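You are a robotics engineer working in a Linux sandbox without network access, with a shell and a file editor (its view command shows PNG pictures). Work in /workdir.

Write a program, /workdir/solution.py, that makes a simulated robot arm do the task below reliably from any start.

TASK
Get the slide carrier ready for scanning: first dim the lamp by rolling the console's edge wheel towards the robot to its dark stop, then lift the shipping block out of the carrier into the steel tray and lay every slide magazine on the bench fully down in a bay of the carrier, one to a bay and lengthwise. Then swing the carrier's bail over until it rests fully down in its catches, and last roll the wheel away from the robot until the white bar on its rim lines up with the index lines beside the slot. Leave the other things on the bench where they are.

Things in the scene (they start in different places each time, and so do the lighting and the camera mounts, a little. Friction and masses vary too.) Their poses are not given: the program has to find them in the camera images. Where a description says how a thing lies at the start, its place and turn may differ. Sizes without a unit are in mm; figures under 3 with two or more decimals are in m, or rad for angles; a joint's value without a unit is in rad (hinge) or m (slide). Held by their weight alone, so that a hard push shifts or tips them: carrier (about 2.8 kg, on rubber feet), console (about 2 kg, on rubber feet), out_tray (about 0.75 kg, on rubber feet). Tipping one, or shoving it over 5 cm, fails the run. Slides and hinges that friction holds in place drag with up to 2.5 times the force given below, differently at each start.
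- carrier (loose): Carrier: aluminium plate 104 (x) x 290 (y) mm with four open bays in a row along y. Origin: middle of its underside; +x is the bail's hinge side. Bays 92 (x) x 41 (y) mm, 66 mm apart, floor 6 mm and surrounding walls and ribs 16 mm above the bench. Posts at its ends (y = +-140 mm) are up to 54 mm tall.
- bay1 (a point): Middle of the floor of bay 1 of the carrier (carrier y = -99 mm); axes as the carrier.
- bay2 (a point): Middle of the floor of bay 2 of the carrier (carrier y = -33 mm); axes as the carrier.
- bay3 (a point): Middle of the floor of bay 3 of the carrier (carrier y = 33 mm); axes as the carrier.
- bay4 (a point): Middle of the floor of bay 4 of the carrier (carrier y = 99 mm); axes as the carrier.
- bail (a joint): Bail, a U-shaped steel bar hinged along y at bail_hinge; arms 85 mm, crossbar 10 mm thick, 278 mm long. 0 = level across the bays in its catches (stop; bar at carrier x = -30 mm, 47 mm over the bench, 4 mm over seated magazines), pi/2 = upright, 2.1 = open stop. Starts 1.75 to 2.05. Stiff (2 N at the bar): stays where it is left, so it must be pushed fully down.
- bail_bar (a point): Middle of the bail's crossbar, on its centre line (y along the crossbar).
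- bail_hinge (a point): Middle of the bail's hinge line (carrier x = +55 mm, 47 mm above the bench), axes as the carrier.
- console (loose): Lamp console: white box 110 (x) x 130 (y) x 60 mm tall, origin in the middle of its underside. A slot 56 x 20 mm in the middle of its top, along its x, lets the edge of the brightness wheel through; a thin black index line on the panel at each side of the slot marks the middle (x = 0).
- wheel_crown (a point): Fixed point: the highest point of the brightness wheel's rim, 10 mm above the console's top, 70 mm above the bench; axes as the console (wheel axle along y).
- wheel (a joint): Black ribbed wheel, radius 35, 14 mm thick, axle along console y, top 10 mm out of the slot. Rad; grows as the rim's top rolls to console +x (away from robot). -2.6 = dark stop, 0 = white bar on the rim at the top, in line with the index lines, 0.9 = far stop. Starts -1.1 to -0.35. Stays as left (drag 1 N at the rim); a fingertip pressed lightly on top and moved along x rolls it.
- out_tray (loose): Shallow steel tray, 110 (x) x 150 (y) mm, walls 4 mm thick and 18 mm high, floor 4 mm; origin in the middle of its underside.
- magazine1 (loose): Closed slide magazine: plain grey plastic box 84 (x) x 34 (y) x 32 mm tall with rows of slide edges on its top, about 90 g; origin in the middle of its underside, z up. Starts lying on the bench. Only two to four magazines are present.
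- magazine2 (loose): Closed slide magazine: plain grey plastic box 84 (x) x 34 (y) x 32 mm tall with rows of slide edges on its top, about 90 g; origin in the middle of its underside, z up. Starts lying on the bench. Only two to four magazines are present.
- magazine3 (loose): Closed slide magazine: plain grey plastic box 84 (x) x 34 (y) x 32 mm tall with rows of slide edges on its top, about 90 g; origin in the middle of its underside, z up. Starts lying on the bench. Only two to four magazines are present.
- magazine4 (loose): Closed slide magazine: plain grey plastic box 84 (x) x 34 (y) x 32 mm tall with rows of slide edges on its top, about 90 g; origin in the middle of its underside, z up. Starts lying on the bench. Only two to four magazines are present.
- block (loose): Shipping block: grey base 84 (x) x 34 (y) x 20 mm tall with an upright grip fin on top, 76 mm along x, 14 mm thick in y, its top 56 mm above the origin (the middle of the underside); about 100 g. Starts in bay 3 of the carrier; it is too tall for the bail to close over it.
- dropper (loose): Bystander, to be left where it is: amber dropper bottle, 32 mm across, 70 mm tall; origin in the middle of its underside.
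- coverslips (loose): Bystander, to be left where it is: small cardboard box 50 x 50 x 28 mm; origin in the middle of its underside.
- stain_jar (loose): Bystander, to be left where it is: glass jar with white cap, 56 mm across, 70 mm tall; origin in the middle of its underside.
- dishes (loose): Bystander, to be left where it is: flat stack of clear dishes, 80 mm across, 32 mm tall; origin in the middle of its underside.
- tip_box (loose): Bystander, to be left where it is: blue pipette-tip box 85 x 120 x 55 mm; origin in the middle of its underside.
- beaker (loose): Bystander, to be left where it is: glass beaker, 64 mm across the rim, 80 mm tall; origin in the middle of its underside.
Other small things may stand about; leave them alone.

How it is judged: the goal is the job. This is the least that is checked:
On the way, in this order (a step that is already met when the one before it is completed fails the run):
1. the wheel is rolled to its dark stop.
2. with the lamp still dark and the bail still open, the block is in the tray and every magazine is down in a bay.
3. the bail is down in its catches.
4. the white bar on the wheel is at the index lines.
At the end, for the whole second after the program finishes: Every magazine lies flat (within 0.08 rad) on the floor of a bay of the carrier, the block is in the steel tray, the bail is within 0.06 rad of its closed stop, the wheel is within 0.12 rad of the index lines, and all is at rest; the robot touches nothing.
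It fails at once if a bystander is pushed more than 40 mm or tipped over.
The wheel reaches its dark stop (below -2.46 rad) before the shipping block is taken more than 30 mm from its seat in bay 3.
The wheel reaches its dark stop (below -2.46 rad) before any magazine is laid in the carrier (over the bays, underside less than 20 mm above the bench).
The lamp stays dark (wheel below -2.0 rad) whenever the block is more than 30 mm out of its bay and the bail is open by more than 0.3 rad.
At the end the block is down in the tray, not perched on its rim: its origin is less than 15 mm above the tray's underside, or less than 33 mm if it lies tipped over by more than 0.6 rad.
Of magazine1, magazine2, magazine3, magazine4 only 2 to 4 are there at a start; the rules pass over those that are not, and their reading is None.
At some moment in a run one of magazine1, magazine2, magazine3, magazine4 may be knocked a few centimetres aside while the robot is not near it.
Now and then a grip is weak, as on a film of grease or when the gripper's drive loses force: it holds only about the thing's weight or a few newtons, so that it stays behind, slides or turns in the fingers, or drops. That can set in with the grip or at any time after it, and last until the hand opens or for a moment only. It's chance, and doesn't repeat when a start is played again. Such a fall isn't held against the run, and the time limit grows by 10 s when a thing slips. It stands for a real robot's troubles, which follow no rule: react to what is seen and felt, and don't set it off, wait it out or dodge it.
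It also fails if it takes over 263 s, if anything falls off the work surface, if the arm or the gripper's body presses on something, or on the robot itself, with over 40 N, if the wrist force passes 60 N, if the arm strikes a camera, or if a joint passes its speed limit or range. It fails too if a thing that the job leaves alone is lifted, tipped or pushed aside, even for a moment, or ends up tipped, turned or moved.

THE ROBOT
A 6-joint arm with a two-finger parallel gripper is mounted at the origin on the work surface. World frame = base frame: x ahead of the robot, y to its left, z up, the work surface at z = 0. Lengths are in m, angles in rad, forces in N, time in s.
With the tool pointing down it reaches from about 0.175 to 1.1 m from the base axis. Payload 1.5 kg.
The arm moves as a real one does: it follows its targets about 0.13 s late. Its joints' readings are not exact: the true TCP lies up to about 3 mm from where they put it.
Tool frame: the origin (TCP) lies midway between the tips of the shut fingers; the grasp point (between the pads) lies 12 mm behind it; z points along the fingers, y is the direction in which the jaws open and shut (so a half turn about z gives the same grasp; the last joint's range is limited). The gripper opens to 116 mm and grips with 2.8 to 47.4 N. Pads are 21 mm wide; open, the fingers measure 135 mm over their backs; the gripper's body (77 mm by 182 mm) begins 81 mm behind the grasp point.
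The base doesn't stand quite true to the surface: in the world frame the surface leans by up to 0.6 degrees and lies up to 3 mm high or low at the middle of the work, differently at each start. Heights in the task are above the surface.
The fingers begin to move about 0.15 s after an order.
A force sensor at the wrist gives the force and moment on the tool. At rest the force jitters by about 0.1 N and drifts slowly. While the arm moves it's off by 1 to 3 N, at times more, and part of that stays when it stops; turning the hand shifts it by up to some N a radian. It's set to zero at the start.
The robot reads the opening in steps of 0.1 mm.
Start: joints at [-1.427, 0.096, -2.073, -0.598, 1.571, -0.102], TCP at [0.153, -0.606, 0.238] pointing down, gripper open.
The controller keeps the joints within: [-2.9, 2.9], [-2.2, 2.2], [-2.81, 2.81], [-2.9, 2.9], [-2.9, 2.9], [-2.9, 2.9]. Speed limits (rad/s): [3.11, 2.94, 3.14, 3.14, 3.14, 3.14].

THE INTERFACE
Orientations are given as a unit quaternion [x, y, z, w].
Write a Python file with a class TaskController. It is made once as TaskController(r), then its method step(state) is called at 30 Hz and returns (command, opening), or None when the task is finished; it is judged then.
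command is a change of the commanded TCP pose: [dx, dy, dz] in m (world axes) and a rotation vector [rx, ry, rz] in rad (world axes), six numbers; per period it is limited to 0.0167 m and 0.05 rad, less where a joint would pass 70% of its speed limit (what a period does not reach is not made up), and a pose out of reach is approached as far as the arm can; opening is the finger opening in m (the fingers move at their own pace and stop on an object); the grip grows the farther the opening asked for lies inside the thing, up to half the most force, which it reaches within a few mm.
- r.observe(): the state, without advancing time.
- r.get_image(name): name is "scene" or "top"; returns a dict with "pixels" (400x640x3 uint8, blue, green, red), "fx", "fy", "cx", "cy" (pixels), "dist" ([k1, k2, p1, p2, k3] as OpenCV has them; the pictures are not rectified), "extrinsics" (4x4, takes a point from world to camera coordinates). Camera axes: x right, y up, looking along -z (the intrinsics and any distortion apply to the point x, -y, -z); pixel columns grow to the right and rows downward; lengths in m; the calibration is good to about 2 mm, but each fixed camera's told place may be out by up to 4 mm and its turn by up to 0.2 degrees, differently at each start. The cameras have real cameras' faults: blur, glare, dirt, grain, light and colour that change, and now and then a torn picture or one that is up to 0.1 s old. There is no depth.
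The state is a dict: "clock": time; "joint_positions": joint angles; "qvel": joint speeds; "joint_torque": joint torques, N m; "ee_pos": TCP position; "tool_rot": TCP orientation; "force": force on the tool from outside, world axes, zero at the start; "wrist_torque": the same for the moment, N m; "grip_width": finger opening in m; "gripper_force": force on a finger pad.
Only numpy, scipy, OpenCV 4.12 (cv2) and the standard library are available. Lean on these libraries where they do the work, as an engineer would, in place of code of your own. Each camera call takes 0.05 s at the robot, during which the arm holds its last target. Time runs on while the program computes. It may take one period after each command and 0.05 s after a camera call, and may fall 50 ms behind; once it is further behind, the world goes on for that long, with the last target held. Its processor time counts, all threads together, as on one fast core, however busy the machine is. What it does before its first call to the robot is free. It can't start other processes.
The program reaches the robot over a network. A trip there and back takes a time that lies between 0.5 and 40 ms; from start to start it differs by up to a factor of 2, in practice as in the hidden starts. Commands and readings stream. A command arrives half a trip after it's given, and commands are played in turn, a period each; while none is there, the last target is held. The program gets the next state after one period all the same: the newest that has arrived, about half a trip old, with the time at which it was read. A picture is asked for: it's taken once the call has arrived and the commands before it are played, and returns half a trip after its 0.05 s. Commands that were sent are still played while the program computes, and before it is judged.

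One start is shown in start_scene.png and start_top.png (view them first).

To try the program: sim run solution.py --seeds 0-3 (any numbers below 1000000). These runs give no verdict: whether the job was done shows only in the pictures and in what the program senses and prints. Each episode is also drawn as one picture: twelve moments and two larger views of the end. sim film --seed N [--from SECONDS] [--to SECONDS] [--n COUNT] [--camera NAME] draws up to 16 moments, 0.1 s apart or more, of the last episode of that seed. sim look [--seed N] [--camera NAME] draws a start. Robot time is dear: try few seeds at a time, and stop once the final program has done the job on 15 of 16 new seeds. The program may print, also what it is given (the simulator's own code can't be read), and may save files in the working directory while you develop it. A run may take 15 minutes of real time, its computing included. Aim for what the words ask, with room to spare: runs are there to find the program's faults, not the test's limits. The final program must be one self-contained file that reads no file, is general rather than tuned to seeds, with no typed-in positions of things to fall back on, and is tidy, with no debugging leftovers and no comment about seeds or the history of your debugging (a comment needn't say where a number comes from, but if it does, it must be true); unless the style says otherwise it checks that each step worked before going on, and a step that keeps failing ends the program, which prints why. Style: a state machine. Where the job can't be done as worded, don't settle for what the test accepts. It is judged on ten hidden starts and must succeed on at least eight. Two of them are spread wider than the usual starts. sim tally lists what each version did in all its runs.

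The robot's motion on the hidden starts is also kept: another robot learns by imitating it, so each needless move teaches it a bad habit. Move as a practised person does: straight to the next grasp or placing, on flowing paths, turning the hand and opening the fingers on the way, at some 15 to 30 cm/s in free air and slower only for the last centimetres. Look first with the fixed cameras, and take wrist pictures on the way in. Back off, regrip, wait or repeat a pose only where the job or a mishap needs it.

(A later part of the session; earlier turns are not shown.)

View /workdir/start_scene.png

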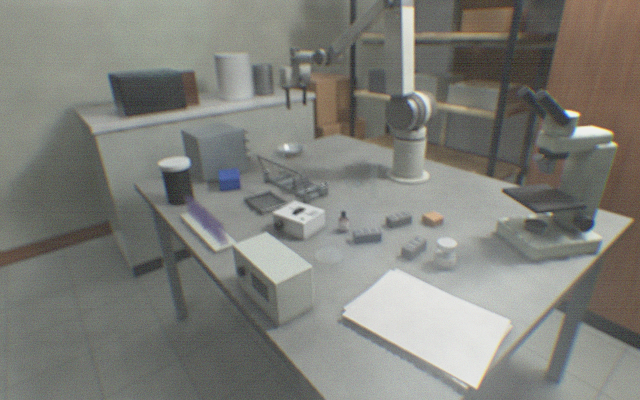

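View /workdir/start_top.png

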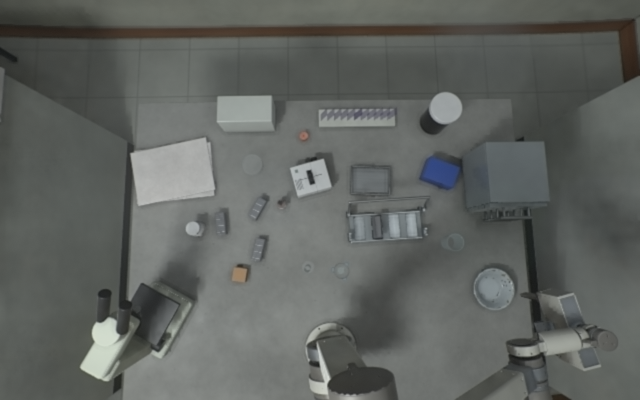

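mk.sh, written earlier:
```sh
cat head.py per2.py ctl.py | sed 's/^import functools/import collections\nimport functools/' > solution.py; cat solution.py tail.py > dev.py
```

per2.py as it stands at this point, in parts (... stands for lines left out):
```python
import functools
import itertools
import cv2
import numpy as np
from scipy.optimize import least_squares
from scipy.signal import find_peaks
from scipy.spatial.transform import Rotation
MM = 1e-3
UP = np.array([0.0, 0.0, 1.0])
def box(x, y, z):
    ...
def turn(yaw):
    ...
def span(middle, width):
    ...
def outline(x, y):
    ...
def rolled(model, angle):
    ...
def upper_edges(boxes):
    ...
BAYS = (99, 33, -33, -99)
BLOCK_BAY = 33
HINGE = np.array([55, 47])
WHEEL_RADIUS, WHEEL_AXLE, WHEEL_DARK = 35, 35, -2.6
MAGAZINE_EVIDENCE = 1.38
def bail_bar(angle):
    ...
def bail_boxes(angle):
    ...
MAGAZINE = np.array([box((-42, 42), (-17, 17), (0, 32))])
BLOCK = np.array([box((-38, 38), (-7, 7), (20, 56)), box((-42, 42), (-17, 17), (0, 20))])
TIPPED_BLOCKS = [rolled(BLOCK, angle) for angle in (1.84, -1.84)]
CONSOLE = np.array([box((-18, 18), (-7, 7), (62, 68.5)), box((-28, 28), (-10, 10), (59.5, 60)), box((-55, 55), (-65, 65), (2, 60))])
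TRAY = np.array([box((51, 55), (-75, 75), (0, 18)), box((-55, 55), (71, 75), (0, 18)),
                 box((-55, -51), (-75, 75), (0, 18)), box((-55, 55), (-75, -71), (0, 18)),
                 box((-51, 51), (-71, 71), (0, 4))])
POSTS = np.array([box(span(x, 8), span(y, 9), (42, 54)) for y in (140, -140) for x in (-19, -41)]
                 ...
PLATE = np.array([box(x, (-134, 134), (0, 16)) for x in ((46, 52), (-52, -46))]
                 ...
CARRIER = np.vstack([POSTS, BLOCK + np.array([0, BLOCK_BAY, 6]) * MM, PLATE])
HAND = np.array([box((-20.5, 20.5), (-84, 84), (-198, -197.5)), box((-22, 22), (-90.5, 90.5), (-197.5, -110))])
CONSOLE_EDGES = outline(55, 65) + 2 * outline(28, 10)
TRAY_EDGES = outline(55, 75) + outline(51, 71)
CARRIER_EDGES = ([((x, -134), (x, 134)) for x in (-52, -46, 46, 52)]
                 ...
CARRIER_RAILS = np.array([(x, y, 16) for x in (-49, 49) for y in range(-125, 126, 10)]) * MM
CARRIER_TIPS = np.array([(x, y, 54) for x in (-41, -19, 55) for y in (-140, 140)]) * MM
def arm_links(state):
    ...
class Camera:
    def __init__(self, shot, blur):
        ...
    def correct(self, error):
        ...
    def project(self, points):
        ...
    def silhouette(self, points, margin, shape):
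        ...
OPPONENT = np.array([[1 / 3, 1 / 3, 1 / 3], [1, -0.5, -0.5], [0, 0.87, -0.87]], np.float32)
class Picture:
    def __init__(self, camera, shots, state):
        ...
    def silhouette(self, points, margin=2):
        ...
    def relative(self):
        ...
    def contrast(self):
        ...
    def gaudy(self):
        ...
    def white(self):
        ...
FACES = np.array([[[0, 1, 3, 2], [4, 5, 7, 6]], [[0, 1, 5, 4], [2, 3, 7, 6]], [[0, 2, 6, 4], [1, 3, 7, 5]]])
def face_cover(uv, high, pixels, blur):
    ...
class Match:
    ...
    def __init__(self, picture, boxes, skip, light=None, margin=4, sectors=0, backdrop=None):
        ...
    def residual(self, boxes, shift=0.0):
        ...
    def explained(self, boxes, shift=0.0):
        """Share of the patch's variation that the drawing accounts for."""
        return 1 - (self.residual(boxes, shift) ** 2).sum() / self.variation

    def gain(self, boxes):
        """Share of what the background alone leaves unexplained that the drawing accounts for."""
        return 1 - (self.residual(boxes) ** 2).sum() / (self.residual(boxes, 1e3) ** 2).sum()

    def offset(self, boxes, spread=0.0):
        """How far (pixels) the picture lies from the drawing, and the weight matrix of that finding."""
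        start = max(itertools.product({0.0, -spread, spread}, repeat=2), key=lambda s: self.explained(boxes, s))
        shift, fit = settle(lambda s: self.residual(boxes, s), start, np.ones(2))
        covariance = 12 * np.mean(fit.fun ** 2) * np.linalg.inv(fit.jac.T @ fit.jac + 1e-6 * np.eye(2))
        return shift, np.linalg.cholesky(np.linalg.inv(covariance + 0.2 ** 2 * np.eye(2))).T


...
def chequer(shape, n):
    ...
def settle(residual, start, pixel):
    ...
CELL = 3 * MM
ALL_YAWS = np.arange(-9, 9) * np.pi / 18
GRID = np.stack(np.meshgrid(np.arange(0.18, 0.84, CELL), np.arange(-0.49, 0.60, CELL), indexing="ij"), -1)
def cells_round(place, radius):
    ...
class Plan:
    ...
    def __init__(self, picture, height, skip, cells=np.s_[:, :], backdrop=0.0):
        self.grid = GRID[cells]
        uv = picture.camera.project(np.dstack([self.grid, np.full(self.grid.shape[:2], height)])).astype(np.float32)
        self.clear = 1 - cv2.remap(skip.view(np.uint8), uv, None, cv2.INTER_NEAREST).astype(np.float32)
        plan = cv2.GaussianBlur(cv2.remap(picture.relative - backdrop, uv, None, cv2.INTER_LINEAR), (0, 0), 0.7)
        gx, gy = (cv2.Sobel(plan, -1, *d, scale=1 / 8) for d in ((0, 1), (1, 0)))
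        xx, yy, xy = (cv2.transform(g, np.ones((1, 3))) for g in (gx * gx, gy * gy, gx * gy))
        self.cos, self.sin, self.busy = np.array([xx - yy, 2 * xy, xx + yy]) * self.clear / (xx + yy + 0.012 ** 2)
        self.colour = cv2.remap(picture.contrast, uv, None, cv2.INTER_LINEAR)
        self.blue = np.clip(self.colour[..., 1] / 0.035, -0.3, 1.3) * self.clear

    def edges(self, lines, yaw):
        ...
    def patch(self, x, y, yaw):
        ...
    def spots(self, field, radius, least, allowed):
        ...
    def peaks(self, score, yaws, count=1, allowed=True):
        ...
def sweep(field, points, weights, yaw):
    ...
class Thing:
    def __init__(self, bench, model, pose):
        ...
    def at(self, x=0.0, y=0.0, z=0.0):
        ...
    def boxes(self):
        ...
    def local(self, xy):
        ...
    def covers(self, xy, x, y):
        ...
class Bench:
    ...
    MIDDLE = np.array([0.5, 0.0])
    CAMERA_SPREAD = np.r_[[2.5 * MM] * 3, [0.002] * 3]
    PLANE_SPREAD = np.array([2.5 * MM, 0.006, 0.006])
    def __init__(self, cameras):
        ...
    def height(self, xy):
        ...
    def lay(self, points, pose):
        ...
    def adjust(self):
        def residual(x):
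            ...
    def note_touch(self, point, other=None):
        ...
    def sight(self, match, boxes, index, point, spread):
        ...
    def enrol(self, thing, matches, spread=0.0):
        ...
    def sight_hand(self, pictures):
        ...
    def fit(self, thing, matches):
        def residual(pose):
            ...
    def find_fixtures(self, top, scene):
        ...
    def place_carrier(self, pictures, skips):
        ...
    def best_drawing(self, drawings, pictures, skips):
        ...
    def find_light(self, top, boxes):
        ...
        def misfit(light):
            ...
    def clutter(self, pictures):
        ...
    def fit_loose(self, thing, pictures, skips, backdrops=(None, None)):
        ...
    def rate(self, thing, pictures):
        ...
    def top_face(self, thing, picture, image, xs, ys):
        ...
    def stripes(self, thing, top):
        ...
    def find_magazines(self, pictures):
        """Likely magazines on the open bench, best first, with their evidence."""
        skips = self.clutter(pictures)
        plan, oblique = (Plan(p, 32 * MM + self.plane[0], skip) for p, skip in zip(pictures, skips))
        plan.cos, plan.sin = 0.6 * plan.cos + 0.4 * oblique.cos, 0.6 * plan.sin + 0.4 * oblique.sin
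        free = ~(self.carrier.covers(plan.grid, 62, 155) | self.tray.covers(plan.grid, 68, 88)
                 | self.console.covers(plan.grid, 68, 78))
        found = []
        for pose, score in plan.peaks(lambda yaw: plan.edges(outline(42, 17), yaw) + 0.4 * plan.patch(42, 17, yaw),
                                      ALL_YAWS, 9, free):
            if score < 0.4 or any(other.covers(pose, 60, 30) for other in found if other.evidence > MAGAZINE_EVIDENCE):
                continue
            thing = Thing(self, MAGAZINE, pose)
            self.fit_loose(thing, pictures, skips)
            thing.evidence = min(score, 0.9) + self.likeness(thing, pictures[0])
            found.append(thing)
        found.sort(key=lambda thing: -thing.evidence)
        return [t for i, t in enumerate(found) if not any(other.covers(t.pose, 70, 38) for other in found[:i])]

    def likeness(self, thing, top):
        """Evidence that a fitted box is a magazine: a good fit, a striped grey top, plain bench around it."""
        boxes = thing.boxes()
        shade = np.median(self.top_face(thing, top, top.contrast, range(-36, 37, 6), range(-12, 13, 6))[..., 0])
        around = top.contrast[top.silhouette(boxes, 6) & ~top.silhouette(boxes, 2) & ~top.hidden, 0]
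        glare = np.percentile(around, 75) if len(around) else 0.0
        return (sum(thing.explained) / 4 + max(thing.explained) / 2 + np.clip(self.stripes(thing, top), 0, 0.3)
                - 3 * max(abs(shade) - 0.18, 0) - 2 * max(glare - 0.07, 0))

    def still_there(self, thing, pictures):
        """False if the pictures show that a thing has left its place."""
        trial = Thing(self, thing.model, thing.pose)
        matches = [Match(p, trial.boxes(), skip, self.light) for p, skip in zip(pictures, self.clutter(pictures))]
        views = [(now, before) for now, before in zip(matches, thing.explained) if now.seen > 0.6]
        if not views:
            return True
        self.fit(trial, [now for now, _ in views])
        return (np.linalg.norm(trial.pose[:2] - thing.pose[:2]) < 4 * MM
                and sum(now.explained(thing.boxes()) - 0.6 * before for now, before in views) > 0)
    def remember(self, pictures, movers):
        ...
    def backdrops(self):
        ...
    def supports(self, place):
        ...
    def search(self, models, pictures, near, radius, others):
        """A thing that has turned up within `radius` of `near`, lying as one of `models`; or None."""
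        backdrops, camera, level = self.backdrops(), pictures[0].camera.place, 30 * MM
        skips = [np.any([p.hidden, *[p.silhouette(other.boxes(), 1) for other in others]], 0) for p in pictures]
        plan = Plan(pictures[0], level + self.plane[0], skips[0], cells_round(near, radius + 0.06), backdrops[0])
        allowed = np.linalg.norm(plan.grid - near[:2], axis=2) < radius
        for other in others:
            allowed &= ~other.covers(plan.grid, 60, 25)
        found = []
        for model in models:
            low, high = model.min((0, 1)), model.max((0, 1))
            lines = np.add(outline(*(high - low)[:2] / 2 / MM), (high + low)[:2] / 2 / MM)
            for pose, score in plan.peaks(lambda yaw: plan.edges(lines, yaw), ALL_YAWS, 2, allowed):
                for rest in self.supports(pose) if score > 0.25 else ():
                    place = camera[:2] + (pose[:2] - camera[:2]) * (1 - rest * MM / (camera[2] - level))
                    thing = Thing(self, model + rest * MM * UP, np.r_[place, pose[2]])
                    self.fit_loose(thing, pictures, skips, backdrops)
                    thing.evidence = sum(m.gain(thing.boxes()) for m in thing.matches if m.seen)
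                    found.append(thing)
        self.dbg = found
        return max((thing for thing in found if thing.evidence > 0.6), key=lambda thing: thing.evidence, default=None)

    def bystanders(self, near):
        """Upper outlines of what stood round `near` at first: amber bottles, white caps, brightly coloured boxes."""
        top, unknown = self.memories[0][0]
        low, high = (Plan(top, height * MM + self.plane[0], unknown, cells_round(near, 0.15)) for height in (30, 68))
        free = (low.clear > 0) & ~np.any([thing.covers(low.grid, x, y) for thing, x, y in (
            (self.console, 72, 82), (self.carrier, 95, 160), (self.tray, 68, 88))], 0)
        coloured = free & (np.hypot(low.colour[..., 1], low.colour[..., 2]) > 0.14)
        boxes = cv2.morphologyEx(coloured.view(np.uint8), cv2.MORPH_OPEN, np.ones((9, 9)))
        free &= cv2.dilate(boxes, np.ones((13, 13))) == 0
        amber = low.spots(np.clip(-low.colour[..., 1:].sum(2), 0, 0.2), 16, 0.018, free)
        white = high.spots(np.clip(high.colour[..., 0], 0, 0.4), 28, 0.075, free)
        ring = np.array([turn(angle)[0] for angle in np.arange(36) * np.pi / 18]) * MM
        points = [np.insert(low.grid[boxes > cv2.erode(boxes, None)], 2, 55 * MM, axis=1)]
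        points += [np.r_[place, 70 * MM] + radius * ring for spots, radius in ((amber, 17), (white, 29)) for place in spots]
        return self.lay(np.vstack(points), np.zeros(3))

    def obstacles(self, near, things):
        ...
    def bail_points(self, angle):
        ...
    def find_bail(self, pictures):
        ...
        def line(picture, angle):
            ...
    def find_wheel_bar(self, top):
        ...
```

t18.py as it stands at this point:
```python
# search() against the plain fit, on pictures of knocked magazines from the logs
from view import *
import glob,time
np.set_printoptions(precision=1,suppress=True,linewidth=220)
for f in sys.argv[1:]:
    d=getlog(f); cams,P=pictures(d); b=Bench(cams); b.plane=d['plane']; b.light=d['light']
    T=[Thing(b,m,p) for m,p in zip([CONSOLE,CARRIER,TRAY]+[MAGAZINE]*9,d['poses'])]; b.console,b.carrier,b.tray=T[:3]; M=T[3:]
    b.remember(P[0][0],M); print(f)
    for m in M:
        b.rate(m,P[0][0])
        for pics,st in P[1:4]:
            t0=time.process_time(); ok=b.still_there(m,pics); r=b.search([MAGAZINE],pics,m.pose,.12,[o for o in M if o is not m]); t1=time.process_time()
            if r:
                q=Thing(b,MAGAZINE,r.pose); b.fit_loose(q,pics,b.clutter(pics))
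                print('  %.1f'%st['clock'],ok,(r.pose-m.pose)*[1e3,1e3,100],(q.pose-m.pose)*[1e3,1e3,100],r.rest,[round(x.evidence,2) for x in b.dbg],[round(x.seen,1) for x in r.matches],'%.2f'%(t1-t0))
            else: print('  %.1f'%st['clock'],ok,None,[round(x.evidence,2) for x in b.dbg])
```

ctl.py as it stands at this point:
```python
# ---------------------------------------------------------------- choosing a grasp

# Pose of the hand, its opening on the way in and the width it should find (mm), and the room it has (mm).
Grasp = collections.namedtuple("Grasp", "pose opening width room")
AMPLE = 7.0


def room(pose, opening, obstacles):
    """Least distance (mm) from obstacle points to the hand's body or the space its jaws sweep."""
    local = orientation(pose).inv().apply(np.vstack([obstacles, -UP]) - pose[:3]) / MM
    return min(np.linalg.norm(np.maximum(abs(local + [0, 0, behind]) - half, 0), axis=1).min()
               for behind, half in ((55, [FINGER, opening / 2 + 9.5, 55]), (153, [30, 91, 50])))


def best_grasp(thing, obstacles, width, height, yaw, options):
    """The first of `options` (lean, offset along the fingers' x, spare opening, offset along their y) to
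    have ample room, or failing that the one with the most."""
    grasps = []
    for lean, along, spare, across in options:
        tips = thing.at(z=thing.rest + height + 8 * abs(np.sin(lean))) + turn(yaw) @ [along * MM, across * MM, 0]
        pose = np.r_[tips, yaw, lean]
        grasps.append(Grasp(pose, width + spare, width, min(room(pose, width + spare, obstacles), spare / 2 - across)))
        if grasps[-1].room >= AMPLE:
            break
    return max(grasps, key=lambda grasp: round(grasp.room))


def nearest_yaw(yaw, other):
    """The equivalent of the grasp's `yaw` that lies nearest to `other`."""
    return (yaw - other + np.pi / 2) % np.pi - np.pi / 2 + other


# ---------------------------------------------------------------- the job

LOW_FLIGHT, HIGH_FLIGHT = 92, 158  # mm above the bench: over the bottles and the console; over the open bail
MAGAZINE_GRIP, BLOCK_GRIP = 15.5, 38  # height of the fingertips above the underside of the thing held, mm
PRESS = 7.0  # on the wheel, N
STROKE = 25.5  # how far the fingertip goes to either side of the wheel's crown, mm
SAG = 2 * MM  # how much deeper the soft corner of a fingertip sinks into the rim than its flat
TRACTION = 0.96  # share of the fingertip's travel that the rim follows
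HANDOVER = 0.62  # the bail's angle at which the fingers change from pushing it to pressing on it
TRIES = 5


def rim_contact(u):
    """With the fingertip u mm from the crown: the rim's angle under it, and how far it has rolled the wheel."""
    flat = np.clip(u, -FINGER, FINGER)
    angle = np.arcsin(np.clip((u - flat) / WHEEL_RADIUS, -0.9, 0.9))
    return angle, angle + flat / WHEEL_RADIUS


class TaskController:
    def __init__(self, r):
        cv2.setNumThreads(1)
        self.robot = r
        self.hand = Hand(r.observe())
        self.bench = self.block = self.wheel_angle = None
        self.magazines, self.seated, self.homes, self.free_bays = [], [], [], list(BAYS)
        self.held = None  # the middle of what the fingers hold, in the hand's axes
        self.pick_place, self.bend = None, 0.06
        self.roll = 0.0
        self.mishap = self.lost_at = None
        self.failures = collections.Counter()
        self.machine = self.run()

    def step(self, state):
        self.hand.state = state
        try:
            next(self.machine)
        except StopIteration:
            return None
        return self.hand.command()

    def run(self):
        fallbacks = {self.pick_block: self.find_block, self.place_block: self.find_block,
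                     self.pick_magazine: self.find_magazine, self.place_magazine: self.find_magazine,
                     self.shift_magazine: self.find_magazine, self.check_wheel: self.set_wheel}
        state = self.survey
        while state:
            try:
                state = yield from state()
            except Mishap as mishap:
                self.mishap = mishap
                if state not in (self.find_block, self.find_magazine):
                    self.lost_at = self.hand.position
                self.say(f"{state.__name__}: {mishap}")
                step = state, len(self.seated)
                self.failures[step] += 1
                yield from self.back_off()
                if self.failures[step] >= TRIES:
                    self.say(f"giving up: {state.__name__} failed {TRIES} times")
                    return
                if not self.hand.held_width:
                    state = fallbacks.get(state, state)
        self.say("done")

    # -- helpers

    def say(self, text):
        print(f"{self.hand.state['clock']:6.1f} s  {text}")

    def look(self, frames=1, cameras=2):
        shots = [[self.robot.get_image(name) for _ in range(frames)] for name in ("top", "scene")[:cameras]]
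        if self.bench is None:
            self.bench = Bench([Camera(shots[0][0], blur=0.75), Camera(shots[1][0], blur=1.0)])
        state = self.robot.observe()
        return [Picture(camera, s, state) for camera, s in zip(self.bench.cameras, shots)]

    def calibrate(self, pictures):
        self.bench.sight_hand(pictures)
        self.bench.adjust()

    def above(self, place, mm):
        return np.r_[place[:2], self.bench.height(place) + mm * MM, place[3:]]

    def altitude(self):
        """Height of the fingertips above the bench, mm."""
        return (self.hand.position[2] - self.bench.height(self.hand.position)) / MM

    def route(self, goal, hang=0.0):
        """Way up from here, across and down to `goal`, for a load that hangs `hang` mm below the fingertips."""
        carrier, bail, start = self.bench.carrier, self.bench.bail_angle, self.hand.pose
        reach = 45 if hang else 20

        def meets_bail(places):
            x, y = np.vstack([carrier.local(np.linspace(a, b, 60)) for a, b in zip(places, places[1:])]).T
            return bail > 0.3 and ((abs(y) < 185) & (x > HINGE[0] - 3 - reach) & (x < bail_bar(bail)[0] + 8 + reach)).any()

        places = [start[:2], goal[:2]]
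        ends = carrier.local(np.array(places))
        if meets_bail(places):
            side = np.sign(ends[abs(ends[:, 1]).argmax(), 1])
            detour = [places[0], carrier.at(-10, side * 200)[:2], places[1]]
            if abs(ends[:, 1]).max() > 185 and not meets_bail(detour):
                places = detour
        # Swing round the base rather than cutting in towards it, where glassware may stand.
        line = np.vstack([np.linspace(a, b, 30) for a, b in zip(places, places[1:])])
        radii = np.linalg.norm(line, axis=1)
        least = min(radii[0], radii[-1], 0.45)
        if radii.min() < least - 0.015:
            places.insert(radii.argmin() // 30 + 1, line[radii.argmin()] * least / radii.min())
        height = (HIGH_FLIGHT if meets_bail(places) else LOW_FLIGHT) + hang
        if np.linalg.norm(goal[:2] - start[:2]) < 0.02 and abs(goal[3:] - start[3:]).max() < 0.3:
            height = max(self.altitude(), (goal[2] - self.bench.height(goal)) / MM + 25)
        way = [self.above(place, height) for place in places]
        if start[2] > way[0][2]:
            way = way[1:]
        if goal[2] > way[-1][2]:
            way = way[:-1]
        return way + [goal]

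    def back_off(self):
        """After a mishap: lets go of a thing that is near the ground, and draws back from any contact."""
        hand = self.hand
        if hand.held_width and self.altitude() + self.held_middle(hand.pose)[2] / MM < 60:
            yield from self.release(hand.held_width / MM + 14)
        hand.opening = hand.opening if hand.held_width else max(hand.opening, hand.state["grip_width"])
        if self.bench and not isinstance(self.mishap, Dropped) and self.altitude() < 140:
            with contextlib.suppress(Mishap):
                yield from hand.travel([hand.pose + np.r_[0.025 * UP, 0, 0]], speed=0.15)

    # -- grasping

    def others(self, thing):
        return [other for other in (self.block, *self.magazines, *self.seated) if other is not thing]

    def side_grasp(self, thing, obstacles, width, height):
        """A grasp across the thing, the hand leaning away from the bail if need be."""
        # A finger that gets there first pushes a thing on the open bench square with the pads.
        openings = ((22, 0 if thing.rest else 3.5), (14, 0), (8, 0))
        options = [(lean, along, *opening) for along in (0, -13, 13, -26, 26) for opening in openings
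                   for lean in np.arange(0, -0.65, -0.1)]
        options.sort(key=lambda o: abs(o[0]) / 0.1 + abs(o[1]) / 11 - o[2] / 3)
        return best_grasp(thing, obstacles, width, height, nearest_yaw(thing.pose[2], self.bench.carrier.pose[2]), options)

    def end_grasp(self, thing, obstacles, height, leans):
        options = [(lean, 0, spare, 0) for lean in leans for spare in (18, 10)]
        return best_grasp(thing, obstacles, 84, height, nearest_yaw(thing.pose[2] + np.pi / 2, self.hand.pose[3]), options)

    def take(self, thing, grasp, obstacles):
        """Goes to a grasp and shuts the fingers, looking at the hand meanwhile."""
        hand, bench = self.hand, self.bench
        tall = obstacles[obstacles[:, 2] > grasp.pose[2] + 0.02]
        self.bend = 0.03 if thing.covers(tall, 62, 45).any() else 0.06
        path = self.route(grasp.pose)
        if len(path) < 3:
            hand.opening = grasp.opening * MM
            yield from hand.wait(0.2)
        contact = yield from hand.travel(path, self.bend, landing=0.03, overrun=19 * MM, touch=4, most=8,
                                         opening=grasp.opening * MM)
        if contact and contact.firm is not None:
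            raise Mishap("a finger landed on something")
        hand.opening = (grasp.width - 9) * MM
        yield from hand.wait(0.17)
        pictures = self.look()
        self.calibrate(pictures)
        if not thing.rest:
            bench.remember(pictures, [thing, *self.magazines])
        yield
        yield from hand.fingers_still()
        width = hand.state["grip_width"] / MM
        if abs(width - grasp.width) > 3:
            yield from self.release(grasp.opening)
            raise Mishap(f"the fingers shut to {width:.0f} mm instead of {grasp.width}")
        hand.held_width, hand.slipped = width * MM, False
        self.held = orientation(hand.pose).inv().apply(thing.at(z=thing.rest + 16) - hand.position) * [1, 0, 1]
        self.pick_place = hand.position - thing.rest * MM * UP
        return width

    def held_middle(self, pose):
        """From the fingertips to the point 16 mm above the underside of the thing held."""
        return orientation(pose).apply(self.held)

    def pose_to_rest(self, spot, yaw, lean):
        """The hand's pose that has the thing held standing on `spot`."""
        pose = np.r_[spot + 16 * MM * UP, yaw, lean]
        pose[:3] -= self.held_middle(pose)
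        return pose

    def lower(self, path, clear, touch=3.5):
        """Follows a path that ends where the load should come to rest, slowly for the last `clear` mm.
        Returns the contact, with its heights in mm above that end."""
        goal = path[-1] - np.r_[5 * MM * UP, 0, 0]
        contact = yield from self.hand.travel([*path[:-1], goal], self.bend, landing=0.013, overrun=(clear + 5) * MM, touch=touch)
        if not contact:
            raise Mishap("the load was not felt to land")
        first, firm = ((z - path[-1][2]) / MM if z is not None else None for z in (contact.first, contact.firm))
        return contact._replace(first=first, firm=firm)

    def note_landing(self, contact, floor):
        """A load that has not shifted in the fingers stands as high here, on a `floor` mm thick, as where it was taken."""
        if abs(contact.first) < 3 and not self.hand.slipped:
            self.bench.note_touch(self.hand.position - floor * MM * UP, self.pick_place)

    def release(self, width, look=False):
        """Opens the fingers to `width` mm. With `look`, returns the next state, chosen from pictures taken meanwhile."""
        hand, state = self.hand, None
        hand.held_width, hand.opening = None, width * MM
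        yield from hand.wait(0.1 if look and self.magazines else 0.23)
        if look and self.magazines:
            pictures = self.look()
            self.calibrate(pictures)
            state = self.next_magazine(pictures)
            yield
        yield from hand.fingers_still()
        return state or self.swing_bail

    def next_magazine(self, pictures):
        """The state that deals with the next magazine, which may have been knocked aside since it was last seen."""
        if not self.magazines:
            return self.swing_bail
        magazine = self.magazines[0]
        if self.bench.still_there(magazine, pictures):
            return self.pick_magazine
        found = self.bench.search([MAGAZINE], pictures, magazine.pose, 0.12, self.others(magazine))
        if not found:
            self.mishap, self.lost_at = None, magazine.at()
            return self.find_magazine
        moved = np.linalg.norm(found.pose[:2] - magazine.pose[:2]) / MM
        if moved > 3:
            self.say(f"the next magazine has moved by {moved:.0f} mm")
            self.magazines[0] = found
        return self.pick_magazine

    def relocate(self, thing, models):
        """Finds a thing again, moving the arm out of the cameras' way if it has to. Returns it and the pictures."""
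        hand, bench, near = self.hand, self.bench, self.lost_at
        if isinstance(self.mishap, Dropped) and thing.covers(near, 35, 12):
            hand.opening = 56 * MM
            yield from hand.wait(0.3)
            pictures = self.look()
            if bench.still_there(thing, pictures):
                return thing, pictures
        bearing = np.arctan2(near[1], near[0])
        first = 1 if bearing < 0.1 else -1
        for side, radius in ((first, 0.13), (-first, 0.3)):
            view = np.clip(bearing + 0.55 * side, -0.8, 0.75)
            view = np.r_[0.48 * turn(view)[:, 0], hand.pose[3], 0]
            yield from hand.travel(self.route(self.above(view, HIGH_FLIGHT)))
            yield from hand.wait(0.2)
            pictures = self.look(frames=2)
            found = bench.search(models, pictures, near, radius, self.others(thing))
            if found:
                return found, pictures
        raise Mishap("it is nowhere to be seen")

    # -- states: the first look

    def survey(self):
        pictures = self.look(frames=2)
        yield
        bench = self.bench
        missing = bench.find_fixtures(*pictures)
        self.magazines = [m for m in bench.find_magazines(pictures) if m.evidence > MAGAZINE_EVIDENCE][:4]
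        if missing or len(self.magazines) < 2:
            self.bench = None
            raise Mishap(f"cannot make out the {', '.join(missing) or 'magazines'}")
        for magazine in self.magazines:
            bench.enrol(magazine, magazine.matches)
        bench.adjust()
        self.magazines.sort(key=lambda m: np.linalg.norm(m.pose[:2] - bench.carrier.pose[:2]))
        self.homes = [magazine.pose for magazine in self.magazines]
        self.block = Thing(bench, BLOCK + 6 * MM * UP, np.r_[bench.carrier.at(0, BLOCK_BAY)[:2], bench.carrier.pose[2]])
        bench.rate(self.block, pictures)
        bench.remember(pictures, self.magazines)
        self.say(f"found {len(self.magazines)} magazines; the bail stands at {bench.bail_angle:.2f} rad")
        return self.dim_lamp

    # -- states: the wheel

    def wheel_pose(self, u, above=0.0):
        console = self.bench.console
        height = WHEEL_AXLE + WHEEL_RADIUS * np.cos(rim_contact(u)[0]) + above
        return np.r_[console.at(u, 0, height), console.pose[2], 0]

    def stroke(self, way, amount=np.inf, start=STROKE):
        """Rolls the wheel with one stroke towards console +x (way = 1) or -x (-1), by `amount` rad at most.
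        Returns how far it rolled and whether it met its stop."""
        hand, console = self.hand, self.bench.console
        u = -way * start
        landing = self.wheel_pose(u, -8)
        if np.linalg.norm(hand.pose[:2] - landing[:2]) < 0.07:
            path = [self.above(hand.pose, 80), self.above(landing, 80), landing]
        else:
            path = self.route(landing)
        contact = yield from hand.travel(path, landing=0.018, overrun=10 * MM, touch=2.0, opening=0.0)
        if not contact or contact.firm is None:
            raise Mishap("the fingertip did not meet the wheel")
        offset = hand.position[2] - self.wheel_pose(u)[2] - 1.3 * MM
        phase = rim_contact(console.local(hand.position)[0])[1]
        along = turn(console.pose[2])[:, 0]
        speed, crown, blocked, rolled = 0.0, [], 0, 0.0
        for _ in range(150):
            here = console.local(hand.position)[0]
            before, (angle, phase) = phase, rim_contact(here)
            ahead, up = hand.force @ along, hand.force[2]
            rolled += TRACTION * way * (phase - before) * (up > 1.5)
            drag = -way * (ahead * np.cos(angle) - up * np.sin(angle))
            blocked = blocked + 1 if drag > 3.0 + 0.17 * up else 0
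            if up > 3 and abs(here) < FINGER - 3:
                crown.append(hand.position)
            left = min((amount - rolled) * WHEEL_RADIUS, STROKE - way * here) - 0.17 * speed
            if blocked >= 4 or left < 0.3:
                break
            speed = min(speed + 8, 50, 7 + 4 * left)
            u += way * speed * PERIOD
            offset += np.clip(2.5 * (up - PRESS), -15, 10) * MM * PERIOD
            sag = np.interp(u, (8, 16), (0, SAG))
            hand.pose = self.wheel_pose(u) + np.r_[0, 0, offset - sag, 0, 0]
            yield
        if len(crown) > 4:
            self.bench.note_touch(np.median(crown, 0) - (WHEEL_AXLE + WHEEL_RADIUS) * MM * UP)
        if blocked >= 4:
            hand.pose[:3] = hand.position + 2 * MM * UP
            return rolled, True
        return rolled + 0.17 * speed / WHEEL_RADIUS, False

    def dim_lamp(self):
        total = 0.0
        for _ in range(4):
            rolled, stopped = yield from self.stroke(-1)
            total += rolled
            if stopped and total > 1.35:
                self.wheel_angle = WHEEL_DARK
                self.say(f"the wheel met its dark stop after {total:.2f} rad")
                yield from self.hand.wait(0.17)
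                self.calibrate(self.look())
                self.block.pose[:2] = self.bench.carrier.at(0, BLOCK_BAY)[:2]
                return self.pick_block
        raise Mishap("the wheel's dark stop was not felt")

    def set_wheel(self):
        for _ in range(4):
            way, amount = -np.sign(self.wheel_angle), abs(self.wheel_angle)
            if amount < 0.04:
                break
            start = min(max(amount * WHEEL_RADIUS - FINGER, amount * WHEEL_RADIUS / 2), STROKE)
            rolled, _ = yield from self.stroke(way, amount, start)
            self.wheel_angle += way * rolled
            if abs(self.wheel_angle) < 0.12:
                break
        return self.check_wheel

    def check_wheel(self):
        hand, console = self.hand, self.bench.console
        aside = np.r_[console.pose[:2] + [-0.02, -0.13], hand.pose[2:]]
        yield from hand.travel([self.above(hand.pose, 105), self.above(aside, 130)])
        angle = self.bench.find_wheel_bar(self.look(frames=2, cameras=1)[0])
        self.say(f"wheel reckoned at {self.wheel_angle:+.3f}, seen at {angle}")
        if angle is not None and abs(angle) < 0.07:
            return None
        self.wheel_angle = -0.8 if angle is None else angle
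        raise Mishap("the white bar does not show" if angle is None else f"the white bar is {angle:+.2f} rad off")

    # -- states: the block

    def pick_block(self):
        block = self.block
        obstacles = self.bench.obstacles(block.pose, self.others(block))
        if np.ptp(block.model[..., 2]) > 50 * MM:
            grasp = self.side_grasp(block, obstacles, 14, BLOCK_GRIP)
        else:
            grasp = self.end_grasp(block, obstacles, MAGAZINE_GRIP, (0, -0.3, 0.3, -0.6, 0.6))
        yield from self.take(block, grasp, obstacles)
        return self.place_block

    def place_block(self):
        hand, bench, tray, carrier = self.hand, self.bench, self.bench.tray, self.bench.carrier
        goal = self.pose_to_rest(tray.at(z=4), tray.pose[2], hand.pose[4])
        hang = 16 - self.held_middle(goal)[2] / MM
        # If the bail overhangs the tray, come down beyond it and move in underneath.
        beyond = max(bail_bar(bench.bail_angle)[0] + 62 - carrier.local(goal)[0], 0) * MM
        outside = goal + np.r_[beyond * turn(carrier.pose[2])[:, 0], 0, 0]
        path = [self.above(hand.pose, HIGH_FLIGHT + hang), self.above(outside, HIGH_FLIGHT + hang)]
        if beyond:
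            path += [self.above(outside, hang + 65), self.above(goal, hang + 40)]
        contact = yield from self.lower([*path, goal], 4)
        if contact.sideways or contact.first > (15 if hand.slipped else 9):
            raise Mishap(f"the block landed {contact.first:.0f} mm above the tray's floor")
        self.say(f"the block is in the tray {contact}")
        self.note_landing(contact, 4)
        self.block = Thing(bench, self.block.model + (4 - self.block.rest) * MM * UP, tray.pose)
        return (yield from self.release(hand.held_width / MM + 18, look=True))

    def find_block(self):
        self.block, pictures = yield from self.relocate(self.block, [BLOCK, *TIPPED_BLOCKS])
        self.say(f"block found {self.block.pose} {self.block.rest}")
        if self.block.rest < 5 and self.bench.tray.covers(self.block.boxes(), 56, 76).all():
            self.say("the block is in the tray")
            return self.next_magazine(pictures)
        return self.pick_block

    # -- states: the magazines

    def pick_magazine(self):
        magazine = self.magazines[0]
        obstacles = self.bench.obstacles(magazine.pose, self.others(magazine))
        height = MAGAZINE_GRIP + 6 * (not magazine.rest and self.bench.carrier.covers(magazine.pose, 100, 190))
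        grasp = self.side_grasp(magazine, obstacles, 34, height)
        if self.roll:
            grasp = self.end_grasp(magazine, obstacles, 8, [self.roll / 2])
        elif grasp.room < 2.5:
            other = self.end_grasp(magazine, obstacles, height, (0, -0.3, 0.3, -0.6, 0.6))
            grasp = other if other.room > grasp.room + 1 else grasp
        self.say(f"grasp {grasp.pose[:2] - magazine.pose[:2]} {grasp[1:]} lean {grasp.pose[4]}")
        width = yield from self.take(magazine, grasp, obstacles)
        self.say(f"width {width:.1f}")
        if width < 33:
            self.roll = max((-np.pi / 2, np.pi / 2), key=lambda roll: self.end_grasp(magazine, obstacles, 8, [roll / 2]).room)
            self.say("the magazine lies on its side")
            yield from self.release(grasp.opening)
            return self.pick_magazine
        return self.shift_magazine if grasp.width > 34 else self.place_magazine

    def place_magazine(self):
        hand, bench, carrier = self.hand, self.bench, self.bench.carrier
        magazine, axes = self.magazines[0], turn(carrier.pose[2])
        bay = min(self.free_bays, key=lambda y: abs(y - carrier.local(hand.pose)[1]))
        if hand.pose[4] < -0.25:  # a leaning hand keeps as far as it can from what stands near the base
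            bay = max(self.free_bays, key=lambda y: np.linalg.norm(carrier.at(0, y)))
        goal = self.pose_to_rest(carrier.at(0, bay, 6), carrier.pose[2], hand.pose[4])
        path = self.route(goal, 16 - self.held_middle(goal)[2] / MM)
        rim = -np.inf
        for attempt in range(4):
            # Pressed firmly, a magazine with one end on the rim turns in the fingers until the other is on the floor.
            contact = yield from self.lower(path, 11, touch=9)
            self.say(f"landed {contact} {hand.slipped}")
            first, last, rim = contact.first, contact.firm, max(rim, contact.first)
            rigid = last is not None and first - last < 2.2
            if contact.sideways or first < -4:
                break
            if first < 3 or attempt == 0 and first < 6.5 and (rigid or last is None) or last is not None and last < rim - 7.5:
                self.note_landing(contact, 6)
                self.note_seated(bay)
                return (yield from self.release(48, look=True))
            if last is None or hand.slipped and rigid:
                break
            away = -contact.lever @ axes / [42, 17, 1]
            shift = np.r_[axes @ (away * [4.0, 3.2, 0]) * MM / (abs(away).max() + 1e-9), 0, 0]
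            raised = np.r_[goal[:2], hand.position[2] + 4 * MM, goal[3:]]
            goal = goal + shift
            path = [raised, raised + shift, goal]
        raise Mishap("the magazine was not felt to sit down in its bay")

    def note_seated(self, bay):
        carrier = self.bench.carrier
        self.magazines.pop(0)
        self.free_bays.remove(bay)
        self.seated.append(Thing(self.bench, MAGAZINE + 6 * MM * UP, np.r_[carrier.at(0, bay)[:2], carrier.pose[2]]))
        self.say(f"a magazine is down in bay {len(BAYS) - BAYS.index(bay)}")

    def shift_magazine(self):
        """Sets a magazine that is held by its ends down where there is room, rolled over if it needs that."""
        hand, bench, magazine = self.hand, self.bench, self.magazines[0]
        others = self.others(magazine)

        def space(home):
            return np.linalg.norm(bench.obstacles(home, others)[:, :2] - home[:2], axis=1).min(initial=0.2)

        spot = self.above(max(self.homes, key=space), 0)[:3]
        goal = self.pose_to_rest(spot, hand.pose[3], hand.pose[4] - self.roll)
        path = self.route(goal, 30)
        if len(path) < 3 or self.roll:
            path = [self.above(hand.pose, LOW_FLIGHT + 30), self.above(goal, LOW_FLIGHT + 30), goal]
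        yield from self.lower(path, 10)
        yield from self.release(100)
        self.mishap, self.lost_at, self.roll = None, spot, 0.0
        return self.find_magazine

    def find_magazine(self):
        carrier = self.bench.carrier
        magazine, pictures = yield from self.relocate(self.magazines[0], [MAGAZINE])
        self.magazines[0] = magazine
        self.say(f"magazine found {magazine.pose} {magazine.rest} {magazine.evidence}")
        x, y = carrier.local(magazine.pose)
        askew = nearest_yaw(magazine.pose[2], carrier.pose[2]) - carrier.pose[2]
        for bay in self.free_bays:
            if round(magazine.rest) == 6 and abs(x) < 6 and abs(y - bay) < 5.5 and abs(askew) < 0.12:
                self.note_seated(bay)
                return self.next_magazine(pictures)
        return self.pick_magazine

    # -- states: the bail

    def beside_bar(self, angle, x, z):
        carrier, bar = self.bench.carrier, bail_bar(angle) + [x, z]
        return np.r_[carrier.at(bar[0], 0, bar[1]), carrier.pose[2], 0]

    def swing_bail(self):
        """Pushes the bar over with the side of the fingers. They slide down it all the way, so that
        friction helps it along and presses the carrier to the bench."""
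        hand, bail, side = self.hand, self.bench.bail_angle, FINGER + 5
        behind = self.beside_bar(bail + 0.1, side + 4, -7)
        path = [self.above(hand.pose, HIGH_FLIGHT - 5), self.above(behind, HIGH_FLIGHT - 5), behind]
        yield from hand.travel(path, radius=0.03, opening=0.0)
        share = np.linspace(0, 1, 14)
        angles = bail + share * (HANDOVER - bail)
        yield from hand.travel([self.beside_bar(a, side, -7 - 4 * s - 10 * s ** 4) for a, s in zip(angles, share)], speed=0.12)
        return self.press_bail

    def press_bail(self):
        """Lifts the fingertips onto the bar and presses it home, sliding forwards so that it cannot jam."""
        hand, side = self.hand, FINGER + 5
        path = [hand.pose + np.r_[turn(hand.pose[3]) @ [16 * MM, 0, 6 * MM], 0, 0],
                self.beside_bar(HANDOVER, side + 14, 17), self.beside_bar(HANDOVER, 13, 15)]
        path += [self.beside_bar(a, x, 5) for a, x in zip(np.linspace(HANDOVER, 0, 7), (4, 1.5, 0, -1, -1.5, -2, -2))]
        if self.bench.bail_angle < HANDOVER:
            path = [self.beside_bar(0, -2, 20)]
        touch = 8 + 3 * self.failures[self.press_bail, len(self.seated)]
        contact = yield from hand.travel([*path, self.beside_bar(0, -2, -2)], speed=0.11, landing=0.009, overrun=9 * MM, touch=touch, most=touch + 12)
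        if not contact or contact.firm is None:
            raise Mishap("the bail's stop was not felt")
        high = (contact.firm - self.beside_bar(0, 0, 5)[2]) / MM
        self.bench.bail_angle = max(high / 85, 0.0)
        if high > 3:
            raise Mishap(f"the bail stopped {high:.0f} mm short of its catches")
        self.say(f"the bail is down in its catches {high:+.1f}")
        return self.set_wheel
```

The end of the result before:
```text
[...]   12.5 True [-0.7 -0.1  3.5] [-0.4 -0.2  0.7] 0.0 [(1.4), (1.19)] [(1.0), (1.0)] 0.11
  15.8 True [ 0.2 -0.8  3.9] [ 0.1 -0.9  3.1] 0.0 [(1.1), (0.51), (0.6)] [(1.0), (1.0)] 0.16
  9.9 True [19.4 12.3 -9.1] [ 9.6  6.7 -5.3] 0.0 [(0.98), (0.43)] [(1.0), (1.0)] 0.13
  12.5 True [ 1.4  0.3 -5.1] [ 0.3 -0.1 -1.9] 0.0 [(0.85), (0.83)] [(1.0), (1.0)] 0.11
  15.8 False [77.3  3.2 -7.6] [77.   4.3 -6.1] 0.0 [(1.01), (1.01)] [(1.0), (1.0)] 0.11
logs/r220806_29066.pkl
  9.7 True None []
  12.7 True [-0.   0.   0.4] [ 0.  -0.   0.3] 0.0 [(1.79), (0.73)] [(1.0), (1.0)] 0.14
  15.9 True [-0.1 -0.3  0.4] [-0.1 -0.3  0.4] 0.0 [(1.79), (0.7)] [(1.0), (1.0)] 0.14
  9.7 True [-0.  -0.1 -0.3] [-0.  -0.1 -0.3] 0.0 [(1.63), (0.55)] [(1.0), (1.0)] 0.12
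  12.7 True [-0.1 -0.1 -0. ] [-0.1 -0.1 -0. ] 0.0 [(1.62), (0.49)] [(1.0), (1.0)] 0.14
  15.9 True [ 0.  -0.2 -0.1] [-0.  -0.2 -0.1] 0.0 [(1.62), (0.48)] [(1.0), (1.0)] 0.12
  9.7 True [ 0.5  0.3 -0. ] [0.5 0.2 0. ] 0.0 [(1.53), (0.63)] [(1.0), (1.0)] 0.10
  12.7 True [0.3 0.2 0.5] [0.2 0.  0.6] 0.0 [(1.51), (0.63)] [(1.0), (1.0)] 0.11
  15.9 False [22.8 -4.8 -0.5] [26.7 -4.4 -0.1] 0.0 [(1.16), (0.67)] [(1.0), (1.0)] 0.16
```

```bash
cd /workdir && python3 - <<'E'
def between(a,b,new):
    global s
    i=s.index(a); j=s.index(b,i); s=s[:i]+new+s[j:]
def rep(a,b):
    global s
    assert a in s,a
    s=s.replace(a,b,1)
s=open('per2.py').read()
between('    def gain(','    def offset(','''    def misfit(self, boxes, shift=0.0):
        return (self.residual(boxes, shift) ** 2).sum()

''')
rep('''1 - (self.residual(boxes, shift) ** 2).sum() / self.variation''','''1 - self.misfit(boxes, shift) / self.variation''')
rep('''        plan = cv2.GaussianBlur(cv2.remap(picture.relative - backdrop, uv, None, cv2.INTER_LINEAR), (0, 0), 0.7)
''','''        plan = cv2.GaussianBlur(cv2.remap(picture.relative - backdrop, uv, None, cv2.INTER_LINEAR), (0, 0), 0.7)
''')
rep('''cv2.remap(picture.contrast, uv, None, cv2.INTER_LINEAR)
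        self.blue''','''cv2.remap(picture.contrast - backdrop, uv, None, cv2.INTER_LINEAR)
        self.blue''')
between('        found = []\n        for model in models','    def bystanders','''        found = []
        for model in models:
            low, high = model.min((0, 1))[:2] / MM, model.max((0, 1))[:2] / MM
            half = np.round((high - low) / 2).astype(int)
            lines = np.add(outline(*half), (high + low) / 2)
            for pose, score in plan.peaks(lambda yaw: plan.edges(lines, yaw) + 0.3 * plan.patch(*half, yaw), ALL_YAWS, 2, allowed):
                for rest in self.supports(pose) if score > 0.3 else ():
                    place = camera[:2] + (pose[:2] - camera[:2]) * (1 - rest * MM / (camera[2] - level))
                    thing = Thing(self, model + rest * MM * UP, np.r_[place, pose[2]])
                    found.append((*self.fit_arrival(thing, pictures, skips, backdrops), thing))
        self.dbg = found
        _, share, thing = max(found, key=lambda entry: entry[0], default=(0, 0, None))
        return thing if share > 0.3 else None

    def fit_arrival(self, thing, pictures, skips, backdrops):
        """Fits a thing that the backdrops lack. Returns how much of the change round it that explains, and what share."""
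        def matches(boxes):
            everywhere = [Match(p, boxes, skip, self.light, 6, backdrop=backdrop) for p, skip, backdrop in zip(pictures, skips, backdrops)]
            return [match for match in everywhere if match.seen]

        # Stripes and shadows can hold a fit at the wrong place along the thing, so slide it along first.
        trials = [np.r_[thing.at(x, y)[:2], thing.pose[2]] for x in range(-24, 25, 6) for y in (-5, 0, 5)]
        drawings = [self.lay(thing.model, pose) for pose in trials]
        wide = matches(np.vstack(drawings))
        thing.pose = trials[np.argmin([sum(match.misfit(boxes) for match in wide) for boxes in drawings])]
        self.fit_loose(thing, pictures, skips, backdrops)
        boxes = thing.boxes()
        without, left = (sum(match.misfit(boxes, shift) for match in matches(boxes)) for shift in (1e3, 0.0))
        return without - left, 1 - left / (without + 1e-9)

''')
open('per2.py','w').write(s)
s=open('t18.py').read().replace("[round(x.evidence,2) for x in b.dbg]","[(round(x[0],1),round(x[1],2)) for x in b.dbg]")
open('t18.py','w').write(s)
s=open('ctl.py').read().replace(" {magazine.evidence}","")
open('ctl.py','w').write(s)
E
sh mk.sh; export OMP_NUM_THREADS=1 OPENBLAS_NUM_THREADS=1; python3 t18.py logs/r221997_6590.pkl logs/r222008_6592.pkl logs/r222020_6593.pkl logs/r220803_29070.pkl logs/r220806_29066.pkl logs/r221265_1397.pkl| sed 's/np.float64//g'
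```

```text
logs/r221997_6590.pkl
  10.1 True [ 0.7 -0.1  1.1] [ 0.6 -0.1  1.2] 0.0 [((62.9), (0.69)), ((7.5), (0.19))] [(1.0), (1.0)] 0.24
  13.0 True [0.3 0.  0.5] [0.3 0.  0.5] 0.0 [((62.9), (0.71)), ((7.4), (0.2))] [(1.0), (1.0)] 0.21
  16.8 True [0.2 0.2 0.3] [0.2 0.1 0.4] 0.0 [((64.1), (0.7)), ((12.4), (0.2))] [(1.0), (1.0)] 0.23
  10.1 False [28.  11.3 56. ] [29.2 10.8 66.1] 0.0 [((27.9), (0.48)), ((13.7), (0.41))] [(0.6), (1.0)] 0.20
  13.0 False [34.2 16.8  3.6] [34.3 16.5  2.6] 0.0 [((30.5), (0.43)), ((30.1), (0.43))] [(1.0), (1.0)] 0.16
  16.8 False [32.9 17.   4.4] [33.4 16.3  3.1] 0.0 [((30.6), (0.44)), ((30.6), (0.44))] [(1.0), (1.0)] 0.18
logs/r222008_6592.pkl
  9.9 True [0.8 0.2 0.8] [0.6 0.2 0.2] 0.0 [((47.3), (0.76)), ((46.8), (0.57))] [(1.0), (1.0)] 0.22
  12.9 True [ 1.1 -0.1 -0.1] [ 1.1 -0.2 -0.3] 0.0 [((48.3), (0.73)), ((22.3), (0.54))] [(1.0), (1.0)] 0.19
  16.7 True [ 0.2 -0.9  0.6] [ 0.5 -0.9  0.3] 0.0 [((36.7), (0.75)), ((1.3), (0.08))] [(1.0), (1.0)] 0.21
  9.9 True [ 1.5  1.4 -1.1] [ 1.7  1.4 -0.6] 0.0 [((32.6), (0.78)), ((19.9), (0.49))] [(1.0), (0.9)] 0.19
  12.9 True [ 1.2 -0.  -0.8] [ 1.9  0.4 -1.1] 0.0 [((21.1), (0.56)), ((19.6), (0.55))] [(1.0), (0.9)] 0.19
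  16.7 True [ 1.7  1.2 -1. ] [ 1.7  1.  -1. ] 0.0 [((29.0), (0.78))] [(1.0), (0.9)] 0.12
  9.9 True [-0.1 -0.6 -1.2] [-0.2 -0.6 -0.9] 0.0 [((40.4), (0.68)), ((11.6), (0.33))] [(1.0), (1.0)] 0.16
  12.9 True [ 0.1 -0.   0.6] [ 0.2 -0.   0.5] 0.0 [((57.8), (0.71)), ((14.6), (0.4))] [(1.0), (1.0)] 0.16
  16.7 True [-0.1 -0.   0.3] [-0.1 -0.   0.2] 0.0 [((42.6), (0.68)), ((17.0), (0.44))] [(1.0), (1.0)] 0.18
logs/r222020_6593.pkl
  10.0 True [ 0.9 -0.3  1.4] [ 1.  -0.2  0.6] 0.0 [((46.4), (0.85)), ((30.4), (0.62))] [(1.0), (1.0)] 0.22
  13.0 False [34.2 33.8 -0.2] [35.7 32.4  5.3] 0.0 [((35.6), (0.86)), ((35.6), (0.86))] [(1.0), (0.8)] 0.19
  18.8 False None []
  10.0 True [-0.   0.4 -1.5] [ 0.3  0.7 -0.5] 0.0 [((23.1), (0.67)), ((3.0), (0.16))] [(1.0), (1.0)] 0.16
  13.0 True [-0.3  0.3 -0.1] [-0.4  0.1 -0.4] 0.0 [((26.2), (0.55)), ((49.9), (0.65))] [(1.0), (1.0)] 0.17
  18.8 True [ 15.1   3.5 -53.9] [ 13.8  -0.1 -47.9] 0.0 [((35.8), (0.5))] [(0.3), (1.0)] 0.13
logs/r220803_29070.pkl
  9.9 True [0.8 0.1 0.3] [0.8 0.2 0.4] 0.0 [((24.0), (0.86)), ((17.2), (0.57))] [(1.0), (1.0)] 0.18
  12.5 True [ 0.2 -0.6 -5.7] [ 0.2 -0.6 -5.8] 0.0 [((19.3), (0.69)), ((11.9), (0.49))] [(1.0), (1.0)] 0.20
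  15.8 True [ 0.  -0.6 -4.8] [ 0.1 -0.6 -4.8] 0.0 [((18.7), (0.77)), ((16.4), (0.6))] [(1.0), (1.0)] 0.17
  9.9 True [ -4.6  21.9 -14.2] [ -5.9  17.9 -45.5] 0.0 [((13.5), (0.65))] [(0.3), (1.0)] 0.12
  12.5 True [-0.8 -0.1  3.4] [-0.4 -0.2  0.7] 0.0 [((18.8), (0.62)), ((4.0), (0.3))] [(1.0), (1.0)] 0.17
  15.8 True [ 0.3 -0.7  4. ] [ 0.1 -0.9  3.1] 0.0 [((12.8), (0.49)), ((3.5), (0.18)), ((4.1), (0.21))] [(1.0), (1.0)] 0.24
  9.9 True [ 19.7  12.  -10.6] [ 9.5  6.9 -5. ] 0.0 [((33.5), (0.62)), ((17.9), (0.32))] [(1.0), (1.0)] 0.18
  12.5 True [ 13.   26.8 -38.6] [  8.4  31.3 -38.8] 0.0 [((21.7), (0.53)), ((23.4), (0.49))] [(1.0), (1.0)] 0.17
  15.8 False [64.5 34.4 -3.9] [63.5 31.4 -3.4] 0.0 [((14.9), (0.44)), ((18.4), (0.47))] [(1.0), (1.0)] 0.18
logs/r220806_29066.pkl
  9.7 True None []
  12.7 True [ 0.  -0.   0.3] [ 0.  -0.   0.3] 0.0 [((24.4), (0.87)), ((3.5), (0.16))] [(1.0), (1.0)] 0.19
  15.9 True [-0.1 -0.3  0.4] [-0.1 -0.3  0.4] 0.0 [((25.1), (0.87)), ((15.8), (0.45))] [(1.0), (1.0)] 0.20
  9.7 True [-0.  -0.1 -0.3] [-0.  -0.1 -0.3] 0.0 [((52.2), (0.79)), ((14.2), (0.49))] [(1.0), (1.0)] 0.16
  12.7 True [-0.1 -0.1 -0. ] [-0.1 -0.1  0. ] 0.0 [((52.3), (0.78)), ((13.1), (0.47))] [(1.0), (1.0)] 0.18
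  15.9 True [ 0.  -0.2 -0.1] [ 0.  -0.2 -0.1] 0.0 [((51.6), (0.78)), ((13.2), (0.48))] [(1.0), (1.0)] 0.17
  9.7 True [0.5 0.  0.2] [0.5 0.1 0.1] 0.0 [((39.1), (0.72)), ((2.8), (0.1))] [(1.0), (1.0)] 0.17
  12.7 True [ 0.3 -0.   0.8] [ 0.2 -0.1  0.7] 0.0 [((35.4), (0.72)), ((2.5), (0.16))] [(1.0), (1.0)] 0.17
  15.9 False [25.9 -4.6  0. ] [26.7 -4.4 -0.1] 0.0 [((23.4), (0.61)), ((6.7), (0.27))] [(1.0), (1.0)] 0.20
logs/r221265_1397.pkl
  9.5 True [0.5 0.2 0.5] [0.4 0.2 0.4] 0.0 [((63.1), (0.69)), ((13.5), (0.21))] [(1.0), (1.0)] 0.20
  12.4 True [ 0.6 -0.2  0.6] [ 0.6 -0.2  0.6] 0.0 [((63.6), (0.71)), ((7.9), (0.21))] [(1.0), (1.0)] 0.22
  16.1 True [ 0.7  0.  -0.7] [ 0.7  0.1 -0.6] 0.0 [((62.7), (0.7)), ((14.1), (0.22))] [(1.0), (1.0)] 0.19
  9.5 False [26.1  9.4 60.8] [26.3  8.5 66.5] 0.0 [((28.2), (0.48))] [(0.6), (1.0)] 0.12
  12.4 False [37.3 14.7  1.2] [37.8 14.1 -0.6] 0.0 [((32.3), (0.45)), ((31.6), (0.45))] [(1.0), (1.0)] 0.17
  16.1 False [33.1 16.7  3.4] [33.8 16.   1.6] 0.0 [((31.7), (0.45)), ((4.1), (0.1))] [(1.0), (1.0)] 0.16
```

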